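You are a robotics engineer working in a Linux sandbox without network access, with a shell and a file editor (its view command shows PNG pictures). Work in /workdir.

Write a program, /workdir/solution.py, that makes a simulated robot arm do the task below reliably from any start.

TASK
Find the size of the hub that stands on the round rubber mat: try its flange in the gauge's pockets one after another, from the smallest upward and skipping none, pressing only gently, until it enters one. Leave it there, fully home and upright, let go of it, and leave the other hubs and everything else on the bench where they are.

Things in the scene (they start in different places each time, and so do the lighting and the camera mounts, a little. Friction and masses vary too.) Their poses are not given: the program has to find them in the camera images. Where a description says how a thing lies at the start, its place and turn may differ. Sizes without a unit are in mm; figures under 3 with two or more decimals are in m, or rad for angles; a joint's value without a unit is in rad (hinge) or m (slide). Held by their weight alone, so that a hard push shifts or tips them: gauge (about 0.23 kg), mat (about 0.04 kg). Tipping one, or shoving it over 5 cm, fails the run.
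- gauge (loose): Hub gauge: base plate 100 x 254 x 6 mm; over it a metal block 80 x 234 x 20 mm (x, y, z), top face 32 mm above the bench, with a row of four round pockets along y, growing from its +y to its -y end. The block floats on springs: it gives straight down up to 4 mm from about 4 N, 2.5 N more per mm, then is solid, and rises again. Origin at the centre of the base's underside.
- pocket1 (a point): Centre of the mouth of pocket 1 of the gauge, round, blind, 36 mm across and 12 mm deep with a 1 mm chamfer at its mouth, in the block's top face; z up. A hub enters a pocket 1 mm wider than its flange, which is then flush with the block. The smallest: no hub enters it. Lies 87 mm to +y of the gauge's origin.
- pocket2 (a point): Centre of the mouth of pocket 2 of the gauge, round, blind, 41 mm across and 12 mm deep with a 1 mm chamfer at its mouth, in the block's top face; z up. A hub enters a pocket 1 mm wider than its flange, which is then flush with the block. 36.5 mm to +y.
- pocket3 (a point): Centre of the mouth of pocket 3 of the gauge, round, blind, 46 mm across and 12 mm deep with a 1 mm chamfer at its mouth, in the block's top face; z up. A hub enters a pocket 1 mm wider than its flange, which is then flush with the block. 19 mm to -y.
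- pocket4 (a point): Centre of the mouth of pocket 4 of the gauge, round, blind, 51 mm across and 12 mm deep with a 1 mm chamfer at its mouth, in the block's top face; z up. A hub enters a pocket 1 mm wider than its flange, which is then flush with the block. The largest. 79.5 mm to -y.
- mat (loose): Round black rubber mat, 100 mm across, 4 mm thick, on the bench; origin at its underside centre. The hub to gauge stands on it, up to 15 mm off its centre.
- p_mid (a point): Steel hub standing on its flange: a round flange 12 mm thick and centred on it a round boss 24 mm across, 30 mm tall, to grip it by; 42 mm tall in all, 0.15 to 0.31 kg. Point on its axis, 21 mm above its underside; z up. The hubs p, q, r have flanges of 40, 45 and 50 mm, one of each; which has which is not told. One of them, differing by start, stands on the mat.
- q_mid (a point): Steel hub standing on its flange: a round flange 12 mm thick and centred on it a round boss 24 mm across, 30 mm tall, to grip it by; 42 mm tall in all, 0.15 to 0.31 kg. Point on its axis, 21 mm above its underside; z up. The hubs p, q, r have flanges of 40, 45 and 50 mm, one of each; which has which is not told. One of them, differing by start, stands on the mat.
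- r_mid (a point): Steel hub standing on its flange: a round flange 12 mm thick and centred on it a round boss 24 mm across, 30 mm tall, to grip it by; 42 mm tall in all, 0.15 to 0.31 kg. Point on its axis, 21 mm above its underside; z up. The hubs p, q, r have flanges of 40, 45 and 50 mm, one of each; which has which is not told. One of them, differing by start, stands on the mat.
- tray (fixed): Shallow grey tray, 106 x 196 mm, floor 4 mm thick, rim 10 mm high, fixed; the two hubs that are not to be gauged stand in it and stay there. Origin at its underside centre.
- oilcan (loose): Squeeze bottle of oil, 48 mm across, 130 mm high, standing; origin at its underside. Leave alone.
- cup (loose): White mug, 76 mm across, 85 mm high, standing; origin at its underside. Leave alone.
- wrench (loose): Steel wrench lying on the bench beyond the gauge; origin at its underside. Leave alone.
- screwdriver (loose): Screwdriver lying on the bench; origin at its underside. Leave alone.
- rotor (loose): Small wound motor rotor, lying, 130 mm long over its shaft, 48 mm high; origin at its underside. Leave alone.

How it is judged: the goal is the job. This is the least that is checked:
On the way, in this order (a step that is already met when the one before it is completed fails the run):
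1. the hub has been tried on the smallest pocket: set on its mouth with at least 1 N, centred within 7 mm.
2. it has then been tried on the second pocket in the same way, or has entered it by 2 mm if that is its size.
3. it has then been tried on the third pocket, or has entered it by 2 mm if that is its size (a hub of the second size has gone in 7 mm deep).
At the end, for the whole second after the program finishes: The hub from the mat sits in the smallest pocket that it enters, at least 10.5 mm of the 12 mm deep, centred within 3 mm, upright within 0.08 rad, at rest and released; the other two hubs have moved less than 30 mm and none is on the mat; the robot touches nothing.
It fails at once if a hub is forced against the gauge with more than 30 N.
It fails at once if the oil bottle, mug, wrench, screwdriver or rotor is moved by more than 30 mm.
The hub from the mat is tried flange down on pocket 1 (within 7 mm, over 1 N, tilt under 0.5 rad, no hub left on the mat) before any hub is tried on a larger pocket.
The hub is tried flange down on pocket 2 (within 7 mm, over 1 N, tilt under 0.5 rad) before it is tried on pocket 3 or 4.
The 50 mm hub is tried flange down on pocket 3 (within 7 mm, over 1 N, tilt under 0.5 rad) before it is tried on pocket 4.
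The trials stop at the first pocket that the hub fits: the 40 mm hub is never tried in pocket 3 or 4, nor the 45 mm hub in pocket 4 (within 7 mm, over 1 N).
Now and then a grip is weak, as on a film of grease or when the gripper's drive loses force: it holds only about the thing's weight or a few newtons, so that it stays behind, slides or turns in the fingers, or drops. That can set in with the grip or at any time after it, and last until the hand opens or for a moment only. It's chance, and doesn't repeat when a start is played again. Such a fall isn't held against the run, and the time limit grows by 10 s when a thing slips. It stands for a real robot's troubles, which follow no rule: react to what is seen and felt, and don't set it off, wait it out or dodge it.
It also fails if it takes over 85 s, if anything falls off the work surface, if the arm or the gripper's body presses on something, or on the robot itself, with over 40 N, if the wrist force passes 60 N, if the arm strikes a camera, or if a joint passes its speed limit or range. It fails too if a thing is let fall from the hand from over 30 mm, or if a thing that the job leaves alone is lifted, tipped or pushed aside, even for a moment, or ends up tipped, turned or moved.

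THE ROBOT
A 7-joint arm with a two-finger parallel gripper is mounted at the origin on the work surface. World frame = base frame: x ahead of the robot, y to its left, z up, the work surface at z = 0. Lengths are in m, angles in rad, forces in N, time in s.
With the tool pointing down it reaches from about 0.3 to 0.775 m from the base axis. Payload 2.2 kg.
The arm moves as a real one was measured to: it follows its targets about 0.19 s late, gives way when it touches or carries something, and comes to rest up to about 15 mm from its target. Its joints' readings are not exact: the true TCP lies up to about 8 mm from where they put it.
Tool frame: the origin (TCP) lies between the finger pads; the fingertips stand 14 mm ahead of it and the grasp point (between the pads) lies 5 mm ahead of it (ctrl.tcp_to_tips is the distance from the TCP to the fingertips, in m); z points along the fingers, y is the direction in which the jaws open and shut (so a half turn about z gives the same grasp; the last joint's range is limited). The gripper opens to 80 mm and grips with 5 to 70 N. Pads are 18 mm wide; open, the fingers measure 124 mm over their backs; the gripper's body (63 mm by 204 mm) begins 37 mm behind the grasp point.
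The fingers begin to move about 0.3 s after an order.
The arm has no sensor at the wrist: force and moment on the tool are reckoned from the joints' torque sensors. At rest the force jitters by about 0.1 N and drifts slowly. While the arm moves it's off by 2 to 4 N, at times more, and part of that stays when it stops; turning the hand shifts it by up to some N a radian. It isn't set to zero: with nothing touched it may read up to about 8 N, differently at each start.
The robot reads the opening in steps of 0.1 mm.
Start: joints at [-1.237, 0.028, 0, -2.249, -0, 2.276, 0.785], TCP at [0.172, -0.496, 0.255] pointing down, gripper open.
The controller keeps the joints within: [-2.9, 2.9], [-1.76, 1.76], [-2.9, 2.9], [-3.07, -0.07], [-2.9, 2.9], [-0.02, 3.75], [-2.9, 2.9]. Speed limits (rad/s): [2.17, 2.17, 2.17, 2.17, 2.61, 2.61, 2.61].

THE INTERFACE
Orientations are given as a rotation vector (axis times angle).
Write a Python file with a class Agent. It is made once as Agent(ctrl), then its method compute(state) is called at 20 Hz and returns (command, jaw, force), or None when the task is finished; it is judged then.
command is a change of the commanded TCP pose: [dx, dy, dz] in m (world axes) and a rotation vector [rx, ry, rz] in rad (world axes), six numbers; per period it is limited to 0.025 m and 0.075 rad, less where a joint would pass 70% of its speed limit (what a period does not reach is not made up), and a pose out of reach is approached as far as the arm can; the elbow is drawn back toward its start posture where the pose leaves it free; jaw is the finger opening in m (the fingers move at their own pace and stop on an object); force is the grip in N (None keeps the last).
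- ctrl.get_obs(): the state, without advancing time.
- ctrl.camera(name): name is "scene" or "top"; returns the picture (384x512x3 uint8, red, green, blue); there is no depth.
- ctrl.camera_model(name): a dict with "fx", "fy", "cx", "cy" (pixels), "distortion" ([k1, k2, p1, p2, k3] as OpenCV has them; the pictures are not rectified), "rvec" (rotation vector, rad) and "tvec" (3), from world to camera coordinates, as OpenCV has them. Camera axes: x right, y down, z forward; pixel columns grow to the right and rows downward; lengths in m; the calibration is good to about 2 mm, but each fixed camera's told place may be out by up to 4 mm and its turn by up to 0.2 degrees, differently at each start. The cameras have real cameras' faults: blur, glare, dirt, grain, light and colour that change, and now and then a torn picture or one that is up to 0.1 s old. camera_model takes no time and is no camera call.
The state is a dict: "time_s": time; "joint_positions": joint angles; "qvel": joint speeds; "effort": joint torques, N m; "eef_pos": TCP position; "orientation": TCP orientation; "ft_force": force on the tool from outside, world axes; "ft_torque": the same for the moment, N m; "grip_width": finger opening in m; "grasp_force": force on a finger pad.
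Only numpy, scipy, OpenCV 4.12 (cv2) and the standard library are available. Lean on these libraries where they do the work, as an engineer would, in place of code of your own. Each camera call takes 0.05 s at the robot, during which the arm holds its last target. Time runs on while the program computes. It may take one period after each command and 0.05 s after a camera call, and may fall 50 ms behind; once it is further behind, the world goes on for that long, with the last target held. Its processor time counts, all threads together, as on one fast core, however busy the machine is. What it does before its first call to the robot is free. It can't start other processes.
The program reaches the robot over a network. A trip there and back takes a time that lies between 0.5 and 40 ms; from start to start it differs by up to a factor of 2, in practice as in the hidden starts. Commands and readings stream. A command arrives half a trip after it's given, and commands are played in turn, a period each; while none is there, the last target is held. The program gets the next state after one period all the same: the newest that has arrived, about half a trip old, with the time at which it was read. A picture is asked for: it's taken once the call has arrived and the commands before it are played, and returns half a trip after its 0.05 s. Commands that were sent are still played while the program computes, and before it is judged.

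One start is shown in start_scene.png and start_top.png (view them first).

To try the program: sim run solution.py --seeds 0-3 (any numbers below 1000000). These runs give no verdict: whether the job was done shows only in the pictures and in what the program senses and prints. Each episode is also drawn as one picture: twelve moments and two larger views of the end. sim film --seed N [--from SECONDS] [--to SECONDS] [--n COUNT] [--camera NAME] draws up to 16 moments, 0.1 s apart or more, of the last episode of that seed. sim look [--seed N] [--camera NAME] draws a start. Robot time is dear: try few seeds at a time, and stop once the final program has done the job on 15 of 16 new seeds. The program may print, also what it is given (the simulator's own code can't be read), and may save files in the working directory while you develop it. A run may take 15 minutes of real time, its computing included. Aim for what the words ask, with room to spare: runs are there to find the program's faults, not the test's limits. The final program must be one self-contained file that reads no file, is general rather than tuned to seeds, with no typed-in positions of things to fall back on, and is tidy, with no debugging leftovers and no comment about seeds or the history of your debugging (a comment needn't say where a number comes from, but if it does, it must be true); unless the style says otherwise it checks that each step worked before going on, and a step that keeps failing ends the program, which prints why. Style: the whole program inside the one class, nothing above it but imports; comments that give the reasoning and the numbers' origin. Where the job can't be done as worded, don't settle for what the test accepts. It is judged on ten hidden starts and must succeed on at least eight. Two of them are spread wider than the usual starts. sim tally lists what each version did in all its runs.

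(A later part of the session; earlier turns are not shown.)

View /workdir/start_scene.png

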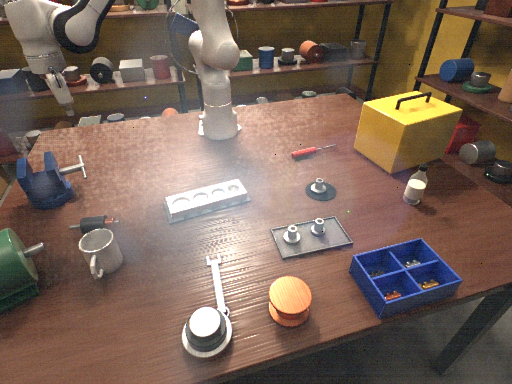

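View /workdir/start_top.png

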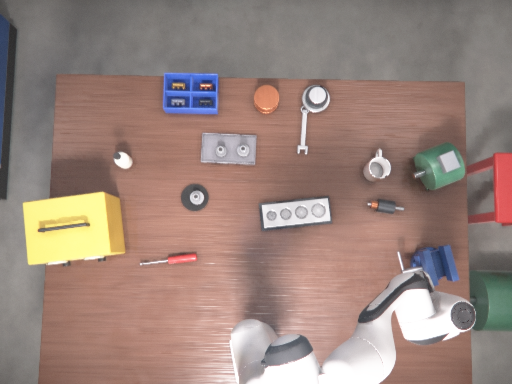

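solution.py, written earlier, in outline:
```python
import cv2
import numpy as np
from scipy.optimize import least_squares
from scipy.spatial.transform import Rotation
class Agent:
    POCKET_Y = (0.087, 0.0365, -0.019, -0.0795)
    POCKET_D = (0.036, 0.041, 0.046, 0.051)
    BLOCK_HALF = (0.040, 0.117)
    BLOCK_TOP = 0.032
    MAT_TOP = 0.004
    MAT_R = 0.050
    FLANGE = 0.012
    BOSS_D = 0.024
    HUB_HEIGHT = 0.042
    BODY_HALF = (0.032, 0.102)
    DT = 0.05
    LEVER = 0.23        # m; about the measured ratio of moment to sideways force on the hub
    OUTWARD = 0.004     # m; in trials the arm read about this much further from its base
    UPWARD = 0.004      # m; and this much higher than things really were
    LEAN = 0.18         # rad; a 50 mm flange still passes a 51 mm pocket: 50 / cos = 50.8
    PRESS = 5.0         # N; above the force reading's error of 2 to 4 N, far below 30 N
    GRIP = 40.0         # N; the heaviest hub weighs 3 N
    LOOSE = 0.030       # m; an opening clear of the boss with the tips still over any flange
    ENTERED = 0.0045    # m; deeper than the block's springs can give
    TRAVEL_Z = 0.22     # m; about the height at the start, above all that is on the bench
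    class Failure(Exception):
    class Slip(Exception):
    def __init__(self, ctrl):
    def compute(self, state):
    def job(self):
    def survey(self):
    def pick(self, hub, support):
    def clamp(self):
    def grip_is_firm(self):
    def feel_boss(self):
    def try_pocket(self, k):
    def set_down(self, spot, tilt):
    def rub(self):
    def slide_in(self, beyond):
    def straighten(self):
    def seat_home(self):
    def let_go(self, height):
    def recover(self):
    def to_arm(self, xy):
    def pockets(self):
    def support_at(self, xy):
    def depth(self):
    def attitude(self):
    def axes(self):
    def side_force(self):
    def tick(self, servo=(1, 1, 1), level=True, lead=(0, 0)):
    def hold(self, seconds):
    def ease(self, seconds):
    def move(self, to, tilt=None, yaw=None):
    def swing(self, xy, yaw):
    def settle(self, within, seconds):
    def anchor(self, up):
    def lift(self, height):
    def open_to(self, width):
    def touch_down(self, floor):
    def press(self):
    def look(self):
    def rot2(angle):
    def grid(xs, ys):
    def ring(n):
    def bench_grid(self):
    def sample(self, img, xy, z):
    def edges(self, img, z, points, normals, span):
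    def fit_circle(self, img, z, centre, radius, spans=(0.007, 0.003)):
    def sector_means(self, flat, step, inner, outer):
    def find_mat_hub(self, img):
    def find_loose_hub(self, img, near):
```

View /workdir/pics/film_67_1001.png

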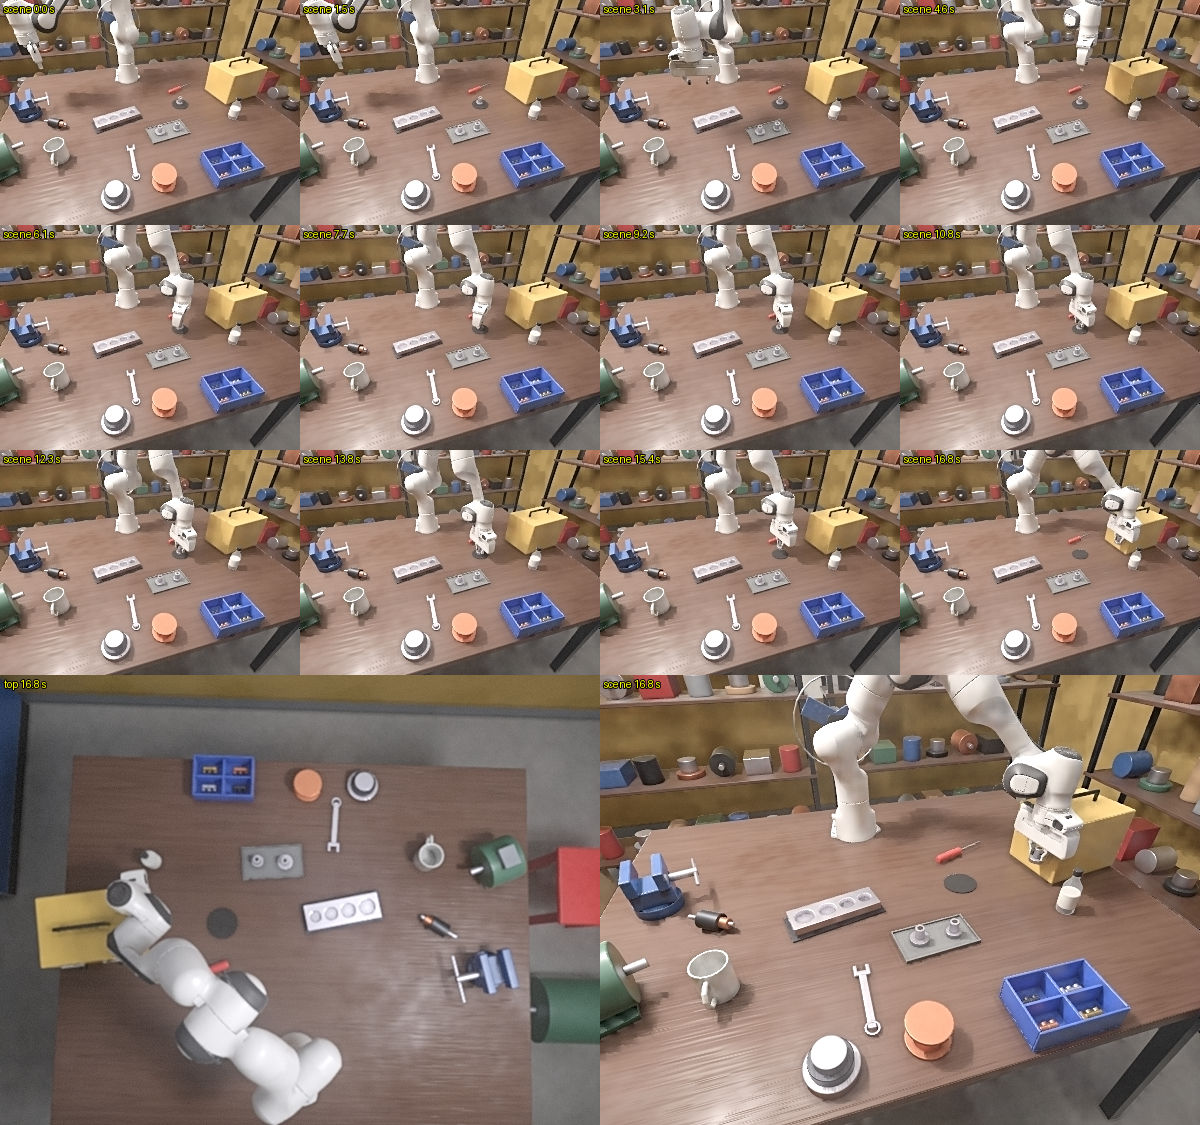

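```bash
cd /workdir; p=$(sim look --seed 1001 --camera top | awk '{print $2}'); cp $p looks/1001.png; for s in $(seq 160 239); do p=$(sim look --seed $s --camera top | awk '{print $2}'); mv $p looks/$s.png; done
cat > dev/a9.py <<'E'
import pickle,glob,sys,numpy as np,cv2,os
from multiprocessing import Pool
sys.path.insert(0,'.');from solution import Agent
np.set_printoptions(precision=2,suppress=True,linewidth=200);cv2.setNumThreads(1)
m0=pickle.load(open('data/g00.pkl','rb'))['m']['top']
class C:
    tcp_to_tips=.0136
    def __init__(s,m):s.m=m
    def camera_model(s,n):return s.m
def one(f):
    if f.endswith('png'):m=m0;img=cv2.imread(f)[...,::-1].astype(np.float32)
    else:d=pickle.load(open(f,'rb'));m=d['m']['top'];img=np.sort(d['top'],0)[2:-2].mean(0,dtype=np.float32)
    a=Agent(C(m));out=[];fg=a.fit_gauge
    def g(im,p):
        r=fg(im,p)
        if r is not None:
            xy=r[:2]+a.grid(np.linspace(-.035,.035,8),np.linspace(-.11,.11,20))@a.rot2(r[2]).T
            col=np.median(a.sample(im,xy,.032).reshape(-1,3),0)
            out.append(np.r_[r,a.rim_contrast(im.mean(2),r),a.rim_contrast(im.mean(2),r+[0,0,np.pi]),col.min()/col.max()])
        else: out.append(None)
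        return None
    a.fit_gauge=g;a.find_gauge(img);return f,out
if __name__=='__main__':
    R=Pool(4).map(one,sorted(glob.glob('looks/*.png'))+sorted(glob.glob('data/*.pkl')))
    for f,o in R:
        ok=[x for x in o if x is not None]
        if o[0] is None or len(ok)>1 or ok[0][3]<12 or ok[0][5]<.8:print(f,*o)
    F=np.array([o[0] for f,o in R if o[0] is not None]);print(np.percentile(F,[0,1,5,50,100],axis=0))
E
OMP_NUM_THREADS=1 python3 dev/a9.py
```

View /workdir/looks/1001.png

```text
looks/100.png [ 0.51 -0.02 -0.25 48.62  4.02  0.96] None [ 0.52  0.04 -0.26  4.06  6.22  0.96] [ 0.45  0.66  0.17 -0.24 -0.25  0.51]
looks/1001.png None None None [ 0.43  0.58 -1.45  0.34 -0.21  0.68]
looks/101.png [ 0.44 -0.24  0.04 36.68  4.48  0.98] [ 0.44 -0.28  0.04  7.08 11.42  0.98] [ 0.44 -0.18  0.03 12.08  6.97  0.97] None
looks/102.png [ 0.42 -0.12 -0.1  34.48  2.53  0.98] [ 0.42 -0.07 -0.1  11.56  3.5   0.97] [ 0.41 -0.17 -0.1  -0.08  9.02  0.98] [ 0.41 -0.22 -0.09  0.06 12.33  0.97]
looks/104.png [ 0.51 -0.18 -0.24 37.75  4.86  0.98] [ 0.5  -0.22 -0.24 -0.82  5.06  0.97] None None
looks/105.png [ 0.44  0.05 -0.01 16.97  0.05  1.  ] [ 0.44 -0.   -0.02  5.21  7.67  0.99] [ 0.44  0.11 -0.01  2.04  1.98  0.99] [ 0.42  0.55 -1.44 -3.21 -3.71  0.61]
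looks/107.png [ 0.47  0.01  0.14 45.64  5.19  0.96] None [ 0.48 -0.04  0.15 16.11  9.24  0.96] None
looks/108.png [ 0.42 -0.01 -0.12 38.26  2.54  0.99] [ 0.41 -0.06 -0.12 10.66 10.64  0.99] None None
looks/110.png [ 0.47 -0.08 -0.   35.73  5.3   0.97] [ 0.47 -0.01 -0.   -3.53 10.2   0.97] [ 0.47 -0.12 -0.01 -2.46  7.37  0.97] None
looks/111.png [ 0.45 -0.08  0.1  38.27  5.12  0.93] [ 0.45 -0.13  0.11 10.28  7.11  0.94] [ 0.44 -0.03  0.1  14.2   1.9   0.93] None
looks/112.png [ 0.47 -0.08 -0.31 65.88  5.37  0.97] None [ 0.46 -0.13 -0.31 26.91  9.    0.97] None
looks/113.png [ 0.47 -0.17  0.06 35.23  4.34  0.98] [ 0.46 -0.11  0.06 -0.97  7.88  0.95] [ 0.47 -0.22  0.06  5.92  9.88  0.98] None
looks/114.png [ 0.49 -0.21  0.1  57.5   5.99  0.95] [ 0.49 -0.27  0.1  20.48 -0.45  0.94] [ 0.48 -0.15  0.1  10.22  8.57  0.94] [ 0.35  0.62  0.13 -0.45 -0.1   0.42]
looks/115.png [ 0.56 -0.17  0.2  58.46  6.85  0.96] None [ 0.57 -0.22  0.2  19.73  8.09  0.97] None
looks/116.png [ 0.53 -0.11  0.29 22.66  1.88  1.  ] [ 0.54 -0.15  0.3   3.34  1.16  1.  ] None [ 0.45  0.65  0.18 -0.15 -0.15  0.7 ]
looks/117.png [ 0.44 -0.1  -0.08 55.81  6.94  0.98] [ 0.44 -0.14 -0.09  0.52 10.61  0.98] [ 0.45 -0.04 -0.08 17.96  1.85  0.97] None
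looks/118.png [ 0.52 -0.06 -0.14 41.26  1.02  0.98] [ 0.51 -0.11 -0.15 19.   -4.72  0.97] None None
looks/119.png [ 0.45 -0.19 -0.22 18.13  2.04  0.99] None [ 0.44 -0.23 -0.22  4.81  6.87  1.  ] [0.47 0.63 0.15 0.07 0.12 0.61]
looks/120.png [ 0.5  -0.18  0.1  41.55  6.29  0.98] [ 0.51 -0.23  0.1  18.72  5.74  0.97] None None
looks/121.png [ 0.46 -0.05  0.06 61.93  9.72  0.94] None [ 0.45  0.01  0.05 10.04  7.38  0.95] [ 0.46 -0.14  0.07  0.87  5.16  0.95]
looks/122.png [ 0.47 -0.12 -0.16 60.06  3.75  0.97] None [ 0.48 -0.06 -0.15  9.6   8.59  0.97] None
looks/124.png [ 0.51 -0.18  0.15  9.81  1.86  1.  ] [ 0.52 -0.23  0.14  0.24  7.32  1.  ] None [ 0.47  0.58  0.15 -0.61  0.52  0.47]
looks/125.png [ 0.48 -0.22 -0.17 45.97  4.18  0.94] [ 0.49 -0.16 -0.17 12.17  3.99  0.94] None None
looks/126.png [ 0.5  -0.07  0.29 20.66  3.68  1.  ] None [ 0.51 -0.11  0.3   5.06  8.56  1.  ] None
looks/127.png [ 0.44 -0.1   0.23 52.02  6.41  0.97] [ 0.45 -0.15  0.23  6.85 11.32  0.97] None None
looks/128.png [ 0.49 -0.05 -0.06 37.46  5.6   0.99] [ 0.49 -0.1  -0.06  9.16  9.19  0.98] None None
looks/129.png [ 0.51 -0.22  0.26 47.19  8.19  0.95] None [ 0.5  -0.16  0.26  3.43  9.71  0.96] None
looks/132.png [ 0.43  0.02  0.25 40.33  4.1   0.98] [ 0.44 -0.04  0.25  3.06 -7.87  0.97] None None
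looks/134.png [ 0.6  -0.2   0.17 39.55  7.19  0.99] None [ 0.61 -0.25  0.17  5.68 12.64  0.99] None
looks/136.png [ 0.42 -0.22 -0.07 40.93  3.73  0.97] [ 0.42 -0.27 -0.08  5.63  9.02  0.97] [ 0.42 -0.17 -0.08  6.83  5.6   0.97] None
looks/137.png [ 0.48 -0.25  0.09 49.13  7.18  0.98] [ 0.48 -0.3   0.09 30.49  0.12  0.98] [ 0.47 -0.19  0.09  5.52  7.13  0.97] None
looks/138.png [ 0.45 -0.15  0.28 61.64  5.    1.  ] [ 0.43 -0.09  0.28  8.3   7.85  0.99] [ 0.46 -0.2   0.28 13.56 11.4   0.98] None
looks/139.png [ 0.45  0.01 -0.29 50.26  5.66  0.93] [ 0.44 -0.03 -0.29  4.03 18.77  0.92] [ 0.46  0.06 -0.29  9.33  2.62  0.91] None
looks/140.png [ 0.4  -0.16 -0.17 43.34  4.12  0.99] [ 0.41 -0.1  -0.17  1.67  8.45  0.98] None None
looks/141.png [ 0.5  -0.05 -0.2  53.1  -0.45  0.97] None [ 0.49 -0.09 -0.2   6.2   6.88  0.96] None
looks/142.png [ 0.45 -0.22  0.28 61.55  4.15  0.98] [ 0.47 -0.27  0.28 18.77  7.66  0.98] None [ 0.41  0.56 -1.41 -3.33 -3.06  0.72]
looks/143.png [ 0.46 -0.09  0.1  40.38  4.78  0.98] [ 0.45 -0.04  0.1  14.02  6.47  0.98] None None
looks/144.png [ 0.49 -0.14 -0.23 53.36  7.3   0.93] [ 0.5  -0.09 -0.23 15.2   0.5   0.93] [ 0.48 -0.18 -0.23 13.24 11.91  0.93] None
looks/145.png [ 0.45 -0.18 -0.17 52.83  8.28  0.96] [ 0.44 -0.23 -0.17 11.26 10.71  0.96] [ 0.45 -0.12 -0.16 17.68  1.01  0.95] None
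looks/146.png [ 0.5  -0.04 -0.1  39.71  2.92  0.98] [ 0.49 -0.09 -0.1   9.43 10.61  0.97] [ 0.5   0.02 -0.1   0.68  9.12  0.98] None
looks/147.png [ 0.48 -0.17  0.04 25.41  2.93  1.  ] None [ 0.48 -0.21  0.03 -3.21  8.42  1.  ] None
looks/148.png [ 0.42 -0.04  0.13 55.4   4.29  0.93] None [ 0.41  0.01  0.12 11.03  9.56  0.92] None
looks/149.png [ 0.53 -0.14  0.12 61.    7.84  0.94] [ 0.53 -0.08  0.12 10.43 15.99  0.93] [ 0.54 -0.19  0.12  5.35 14.08  0.94] None
looks/150.png [ 0.46 -0.06 -0.13 46.67  6.66  0.98] None None [ 0.42  0.56 -1.44  0.2  -1.44  0.49]
looks/153.png [ 0.51 -0.16  0.19 50.3   6.84  0.96] [ 0.52 -0.2   0.2   5.67  9.91  0.96] [ 0.5  -0.1   0.19  3.39 10.03  0.96] [ 0.47  0.64  0.13 -0.35 -0.28  0.46]
looks/154.png [ 0.51  0.02 -0.2  31.88  4.73  0.99] [ 0.5  -0.03 -0.2  -0.85 11.51  0.99] [ 0.52  0.08 -0.2  -0.1  12.01  0.99] [ 0.49 -0.08 -0.19 -1.56 12.76  0.98]
looks/155.png [ 0.44 -0.08  0.07 55.5   7.41  0.98] [ 0.44 -0.03  0.07 15.83  3.69  0.97] [ 0.44 -0.13  0.08 12.58 13.65  0.97] None
looks/157.png [ 0.43 -0.01 -0.19 49.87  1.64  1.  ] [ 0.42 -0.05 -0.19 17.45  3.92  0.99] None None
looks/158.png [ 0.48 -0.06  0.05 46.83  6.57  0.98] [ 0.48 -0.11  0.05  7.91  7.48  0.97] None None
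looks/159.png [ 0.46 -0.06 -0.12 61.03  7.14  0.96] None [ 0.45 -0.11 -0.12  9.18 14.15  0.96] None
looks/160.png [ 0.55 -0.13  0.05 54.29  6.57  0.98] [ 0.55 -0.18  0.05 13.03 12.93  0.98] [ 0.54 -0.07  0.06  6.6  16.07  0.97] None
looks/161.png [ 0.44 -0.03 -0.13 63.33  7.34  0.96] [ 0.45  0.03 -0.14  8.93 10.96  0.96] [ 0.43 -0.08 -0.13 34.06  6.65  0.96] None
looks/162.png [ 0.47 -0.13  0.15 61.89  1.3   0.96] None [ 0.48 -0.17  0.15  7.86  8.8   0.95] None
looks/163.png [ 0.61 -0.18  0.2  38.87  2.03  0.99] None [ 0.62 -0.23  0.2  25.23  1.32  0.99] None
looks/164.png [ 0.45 -0.15 -0.21 53.07  6.65  0.98] None None [ 0.48  0.63  0.15 -0.27 -0.31  0.49]
looks/165.png [ 0.45  0.    0.24 35.15  2.52  0.99] None [ 0.47 -0.05  0.24 13.8   1.67  0.99] None
looks/166.png [ 0.47 -0.19 -0.2  57.2   6.46  0.9 ] [ 0.46 -0.24 -0.19 25.41  1.21  0.89] None None
looks/167.png [ 0.42 -0.03 -0.21 18.42  3.48  1.  ] [ 0.43  0.03 -0.21 -0.91  7.51  1.  ] [ 0.41 -0.07 -0.21 -4.22  8.1   1.  ] None
looks/168.png [ 0.41 -0.26  0.17  5.48 -0.14  1.  ] [ 0.42 -0.3   0.17  1.61  3.18  1.  ] [ 0.4  -0.2   0.16 -4.13  3.1   1.  ] [ 0.44  0.64  0.14 -1.8  -1.02  0.73]
looks/169.png [ 0.48 -0.16  0.11 58.14  7.66  0.98] [ 0.48 -0.21  0.11  6.75 10.67  0.97] None None
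looks/170.png [ 0.56 -0.02  0.26 59.29  6.3   0.94] None [ 0.57 -0.07  0.27  0.1  15.67  0.94] None
looks/171.png [ 0.45 -0.02 -0.12 51.31  4.58  0.98] None [ 0.44 -0.06 -0.12 13.07  6.72  0.97] [ 0.42  0.57 -1.41 -4.77 -3.46  0.57]
looks/173.png [ 0.42 -0.01 -0.02 23.59  2.17  1.  ] [ 0.42 -0.06 -0.02 -0.53 10.06  0.99] None None
looks/174.png [ 0.48 -0.11 -0.04 54.98  2.01  0.98] [ 0.48 -0.16 -0.04 13.99 10.05  0.97] None None
looks/176.png [ 0.45 -0.05  0.19 39.15  5.83  0.99] None [ 0.46 -0.09  0.2  -6.59  8.75  0.99] None
looks/177.png [ 0.42 -0.22 -0.01 47.33  1.24  0.97] [ 0.42 -0.27 -0.01 13.71  4.18  0.97] None [ 0.47  0.62  0.13 -0.07 -0.14  0.54]
looks/178.png [ 0.47 -0.05  0.15 54.29  5.84  0.91] [ 0.47 -0.09  0.15 -5.38 14.62  0.91] [ 0.46  0.01  0.15  4.82 14.49  0.92] [ 0.48 -0.15  0.15 -1.64 19.18  0.9 ]
looks/179.png [ 0.48  0.02 -0.25 26.8   3.3   0.99] [ 0.47 -0.03 -0.26 -0.67  8.04  0.98] [ 0.49  0.06 -0.25 10.45  2.68  0.98] None
looks/180.png [ 0.44  0.03 -0.15 50.37  3.74  1.  ] [ 0.43 -0.03 -0.15 23.9   1.77  1.  ] [ 0.45  0.08 -0.16 14.82  0.27  0.99] None
looks/181.png [ 0.5  -0.04  0.04 61.86  8.65  0.98] None [ 0.5   0.01  0.04 20.97  4.25  0.98] None
looks/184.png [ 0.44 -0.17  0.14 61.55  6.89  0.95] [ 0.45 -0.24  0.15 14.67 -1.23  0.93] None None
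looks/185.png [ 0.47 -0.16 -0.08 49.38  5.49  0.93] [ 0.47 -0.1  -0.08 16.03  3.27  0.93] None [ 0.42  0.56 -1.43 -1.75 -2.79  0.52]
looks/187.png [ 0.43 -0.16 -0.11 63.78  8.87  0.94] None [ 0.43 -0.2  -0.11 13.95 14.57  0.95] None
looks/188.png [ 0.45 -0.05  0.09 45.55  4.84  0.93] [0.45 0.01 0.09 3.5  8.84 0.92] [ 0.46 -0.1   0.1  17.23  7.14  0.92] None
looks/189.png [ 0.49 -0.07  0.2  55.55  9.44  0.98] [ 0.48 -0.01  0.2  19.99  3.9   0.97] [ 0.5  -0.11  0.2   3.68 14.76  0.97] None
looks/190.png [ 0.49 -0.2   0.08 58.98  7.71  0.96] [ 0.49 -0.24  0.09  8.42 13.62  0.96] [ 0.48 -0.14  0.08 15.68  4.52  0.95] None
looks/191.png [ 0.46 -0.2  -0.05 47.83  4.47  0.99] [ 0.46 -0.25 -0.05  2.12  6.92  0.99] None None
looks/192.png [ 0.42 -0.08 -0.26 22.63  3.03  0.98] [ 0.41 -0.12 -0.26 -1.55  6.94  0.97] None None
looks/193.png [ 0.43 -0.07 -0.25 38.91  3.57  0.99] [ 0.42 -0.12 -0.26  7.31  6.88  0.99] None None
looks/195.png [ 0.39 -0.21 -0.15 60.59  7.19  0.99] None [ 0.38 -0.26 -0.16 17.74  8.53  0.98] None
looks/196.png [ 0.46 -0.    0.26 55.2   1.88  0.97] [ 0.45  0.05  0.26 13.32  0.33  0.97] None [ 0.43  0.64  0.18 -0.07 -0.21  0.58]
looks/197.png [ 0.5  -0.07  0.05 61.09  6.45  0.94] [ 0.5  -0.12  0.05 22.54  8.66  0.93] [ 0.49 -0.    0.05  1.75 13.43  0.93] [0.49 0.04 0.04 2.65 3.19 0.93]
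looks/198.png [ 0.5  -0.04  0.05 57.14  5.69  0.96] [ 0.51 -0.09  0.04 16.81  9.4   0.95] None None
looks/199.png [ 0.48 -0.22 -0.25  9.59  1.88  1.  ] [ 0.5  -0.16 -0.24 -9.35  8.3   1.  ] [ 0.47 -0.27 -0.24  0.39  7.5   1.  ] [ 0.37  0.56  0.1  -0.08  1.47  0.47]
looks/200.png [ 0.5  -0.09 -0.18 52.17  6.81  0.94] [ 0.49 -0.13 -0.17  4.58 11.4   0.94] [ 0.51 -0.03 -0.17  0.95 11.99  0.93] None
looks/201.png [ 0.42  0.02  0.04 20.84  2.61  1.  ] [0.42 0.08 0.03 4.41 4.45 0.99] [ 0.43 -0.03  0.04  5.76  3.98  0.99] [0.46 0.64 0.14 0.03 0.04 0.5 ]
looks/202.png [ 0.47 -0.06  0.11 50.89 -0.63  0.98] None [ 0.47 -0.1   0.11 10.24  6.04  0.98] None
looks/203.png [ 0.48 -0.17 -0.15 26.93  3.46  1.  ] [ 0.49 -0.11 -0.15 -6.84 11.51  1.  ] [ 0.47 -0.22 -0.14  0.47 11.35  1.  ] [ 0.49 -0.08 -0.15  7.38  0.33  0.98]
looks/205.png [ 0.51 -0.17 -0.17 57.68  5.59  0.98] [ 0.5  -0.22 -0.17 21.69 11.27  0.98] None None
looks/206.png [ 0.53 -0.1  -0.09 50.98  5.75  0.98] None [ 0.52 -0.15 -0.09 17.24  8.53  0.97] [ 0.52 -0.21 -0.09  3.57 11.87  0.97]
looks/207.png [ 0.44 -0.11  0.05 59.8   7.52  0.95] None [ 0.44 -0.16  0.05  8.35 12.78  0.95] None
looks/208.png [ 0.5   0.03 -0.01 39.43  4.42  0.99] None [ 0.5   0.09 -0.01 15.11  2.67  0.98] [ 0.44  0.58 -1.45 -0.86 -1.73  0.47]
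looks/209.png [ 0.41 -0.21 -0.28 58.08  3.94  0.97] [ 0.39 -0.25 -0.28 10.59  8.41  0.95] [ 0.42 -0.15 -0.28 15.25  1.64  0.96] None
looks/210.png [ 0.43 -0.13  0.08 62.39 11.68  0.96] None [ 0.43 -0.07  0.09  1.11 13.91  0.94] None
looks/211.png [ 0.49 -0.18  0.05 45.19  5.39  0.95] None [ 0.49 -0.12  0.05  6.7   6.04  0.94] None
looks/212.png [ 0.48 -0.18  0.17 61.97  4.95  0.96] [ 0.47 -0.12  0.17  8.72  7.43  0.96] [ 0.49 -0.22  0.17  9.54 10.13  0.95] None
looks/213.png [ 0.56 -0.07 -0.1  40.57  4.    0.94] None [ 0.56 -0.03 -0.1  13.87 -0.18  0.94] None
looks/214.png [ 0.47 -0.12  0.22 17.55  4.3   1.  ] [ 0.47 -0.16  0.22 -3.52  2.6   1.  ] None None
looks/215.png [ 0.41 -0.19  0.19 54.23  4.33  0.98] [ 0.4  -0.14  0.19 10.86  1.98  0.98] None None
looks/216.png [ 0.52 -0.18  0.04 56.24  1.73  0.96] None [ 0.52 -0.12  0.05  9.56  5.53  0.95] None
looks/217.png [ 0.52 -0.19  0.1  21.02  4.    1.  ] None [ 0.52 -0.24  0.1  -1.41  7.88  1.  ] None
looks/218.png [ 0.59 -0.18  0.08 46.55  1.2   0.98] [ 0.59 -0.23  0.08 16.12  6.36  0.98] [ 0.58 -0.12  0.09  4.68  5.64  0.98] None
looks/219.png [ 0.52 -0.19  0.31 10.87  2.32  1.  ] None [ 0.53 -0.24  0.31  0.08  8.18  1.  ] [ 0.49 -0.11  0.3   2.19  0.35  0.99]
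looks/220.png [ 0.51 -0.19  0.25 55.32  8.66  0.98] [ 0.52 -0.24  0.26 -2.19 16.69  0.98] None None
looks/222.png [ 0.52 -0.01  0.2  35.95  3.38  0.99] [ 0.53 -0.06  0.2  16.22 -5.27  0.96] [0.51 0.05 0.21 0.19 7.73 0.98] None
looks/223.png [ 0.5  -0.02 -0.11 42.66  0.68  0.97] [ 0.51  0.04 -0.1   3.02  4.35  0.96] None None
looks/225.png [ 0.46 -0.14 -0.2  46.68  4.03  0.95] None [ 0.35  0.64  0.12 -0.07 -0.23  0.46] [ 0.42  0.58 -1.45 -4.03 -4.99  0.49]
looks/226.png [ 0.49 -0.18  0.21 34.45  5.39  0.99] [ 0.5  -0.23  0.21  1.61 10.6   0.99] [ 0.48 -0.12  0.21 -0.01 11.97  0.99] None
looks/227.png [ 0.54 -0.16 -0.07 41.4   5.82  0.97] [ 0.53 -0.2  -0.07  2.83 11.15  0.96] None None
looks/228.png [ 0.49 -0.09 -0.14 54.78  5.27  0.97] [ 0.5  -0.03 -0.14 18.37  7.37  0.96] None None
looks/229.png [ 0.46 -0.01 -0.1  44.44  2.34  0.97] [ 0.45 -0.06 -0.11 18.81  6.51  0.96] None [ 0.44  0.62  0.19 -0.23 -0.36  0.57]
looks/230.png [ 0.46 -0.03  0.29 57.63  9.27  0.97] [ 0.47 -0.08  0.29  0.73 12.85  0.97] [ 0.44  0.02  0.3  17.65  6.77  0.96] None
looks/232.png [ 0.47 -0.13 -0.14 49.96  6.15  0.98] [ 0.46 -0.18 -0.14 -1.64  9.8   0.97] None None
looks/233.png [ 0.46 -0.16 -0.04 21.72  1.84  1.  ] [ 0.46 -0.1  -0.04  6.92 -1.17  0.99] [ 0.45 -0.2  -0.04  3.51  8.92  0.99] [0.48 0.6  0.16 0.48 1.85 0.79]
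looks/234.png [ 0.47 -0.22 -0.16 54.1   6.91  0.94] None [ 0.46 -0.28 -0.16 21.06  1.11  0.93] None
looks/235.png [ 0.53 -0.06 -0.27 54.67 -1.96  0.96] [ 0.51 -0.11 -0.26 21.11  3.76  0.96] None None
looks/236.png [ 0.5  -0.16  0.13 34.89  4.16  0.99] None [ 0.49 -0.11  0.13  9.92 -0.64  0.97] None
looks/237.png [ 0.42 -0.26  0.14 40.27  5.73  0.99] None None [ 0.37  0.55  0.09 -0.29 -0.08  0.52]
looks/238.png [ 0.48 -0.05  0.02 52.34  4.8   0.96] [ 0.48 -0.09  0.02 11.59 11.18  0.97] None [ 0.36  0.63  0.11 -0.27 -0.35  0.52]
looks/239.png [ 0.48 -0.12 -0.06  4.12  0.2   1.  ] [ 0.48 -0.17 -0.07 -0.02  2.76  1.  ] None None
data/g00.pkl [ 0.41 -0.15 -0.29 43.22  3.9   0.99] [ 0.4  -0.2  -0.3  13.11 10.81  0.99] [ 0.43 -0.1  -0.29  3.38  7.66  0.99] None
data/g01.pkl [ 0.43 -0.04  0.05 58.28  3.3   0.98] [ 0.43 -0.08  0.04 12.9   8.61  0.98] None None
data/g02.pkl [ 0.42 -0.19 -0.24 64.4   2.39  0.97] None [ 0.41 -0.24 -0.24 15.15 14.6   0.97] [ 0.33  0.64  0.16 -0.05 -0.26  0.63]
data/g15243.pkl [ 0.56 -0.13 -0.16 44.32  3.7   0.99] [ 0.55 -0.17 -0.17 10.23 10.49  0.99] [ 0.57 -0.07 -0.17  2.02  8.36  0.99] [ 0.54 -0.23 -0.15  4.39 -2.61  0.97]
data/g19243.pkl [ 0.46 -0.05  0.17 11.62  0.05  1.  ] [ 0.45  0.01  0.17 -2.33  2.63  1.  ] None [ 0.47 -0.11  0.16  2.19 -6.49  1.  ]
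data/g25751.pkl [ 0.5  -0.12 -0.21 42.52  2.39  0.98] [ 0.51 -0.07 -0.22 13.3   1.53  0.97] [ 0.49 -0.17 -0.21 11.17  9.86  0.98] None
data/g30993.pkl [ 0.47 -0.15 -0.08 53.99  4.03  0.97] None [ 0.48 -0.09 -0.08  3.27  9.39  0.97] None
data/g31649.pkl [ 0.52 -0.12 -0.13 34.01  3.03  0.98] [ 0.52 -0.06 -0.14 -2.33  4.41  0.95] [ 0.51 -0.18 -0.13  6.03 -6.51  0.95] None
data/g3349.pkl [ 0.41 -0.19 -0.1  18.12  1.73  1.  ] None [ 0.41 -0.24 -0.1   1.86  7.66  1.  ] None
data/g38684.pkl [ 0.46 -0.1  -0.25 16.15  1.42  1.  ] [ 0.47 -0.05 -0.26  6.97  0.88  1.  ] None None
data/g39653.pkl [ 0.5  -0.13 -0.26 34.16  4.99  0.98] [ 0.52 -0.07 -0.26 10.59  4.84  0.97] None None
data/g56204.pkl [ 0.51  0.02  0.17 55.24  7.9   0.99] [ 0.5   0.07  0.17 14.   10.01  0.99] [ 0.52 -0.04  0.17 25.94 -0.12  0.99] None
data/g63209.pkl [ 0.46 -0.21  0.22 51.98  8.42  0.98] [ 0.47 -0.25  0.22  6.21 17.5   0.98] [ 0.45 -0.15  0.22  2.08 17.08  0.98] None
data/g69356.pkl [ 0.43 -0.13 -0.28  2.56  0.35  1.  ] [ 0.44 -0.09 -0.28  3.84  0.85  1.  ] [ 0.41 -0.18 -0.28 -0.15  0.69  1.  ] None
data/g75262.pkl [ 0.51 -0.02 -0.07 59.64  7.48  0.96] [ 0.51 -0.07 -0.07  9.64 10.37  0.95] [ 0.52  0.03 -0.06 13.49  1.64  0.97] None
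data/g86021.pkl [ 0.5  -0.1  -0.14 57.35  4.35  0.99] [ 0.51 -0.04 -0.15 15.24  2.39  0.99] [ 0.5  -0.15 -0.15 20.51  4.18  0.98] None
[[ 0.39 -0.26 -0.31  2.56 -2.09  0.9 ]
 [ 0.4  -0.25 -0.29  4.92 -1.86  0.91]
 [ 0.42 -0.22 -0.26 16.93  0.05  0.93]
 [ 0.47 -0.12 -0.03 46.61  4.34  0.98]
 [ 0.61  0.05  0.31 65.88 11.68  1.  ]]
```

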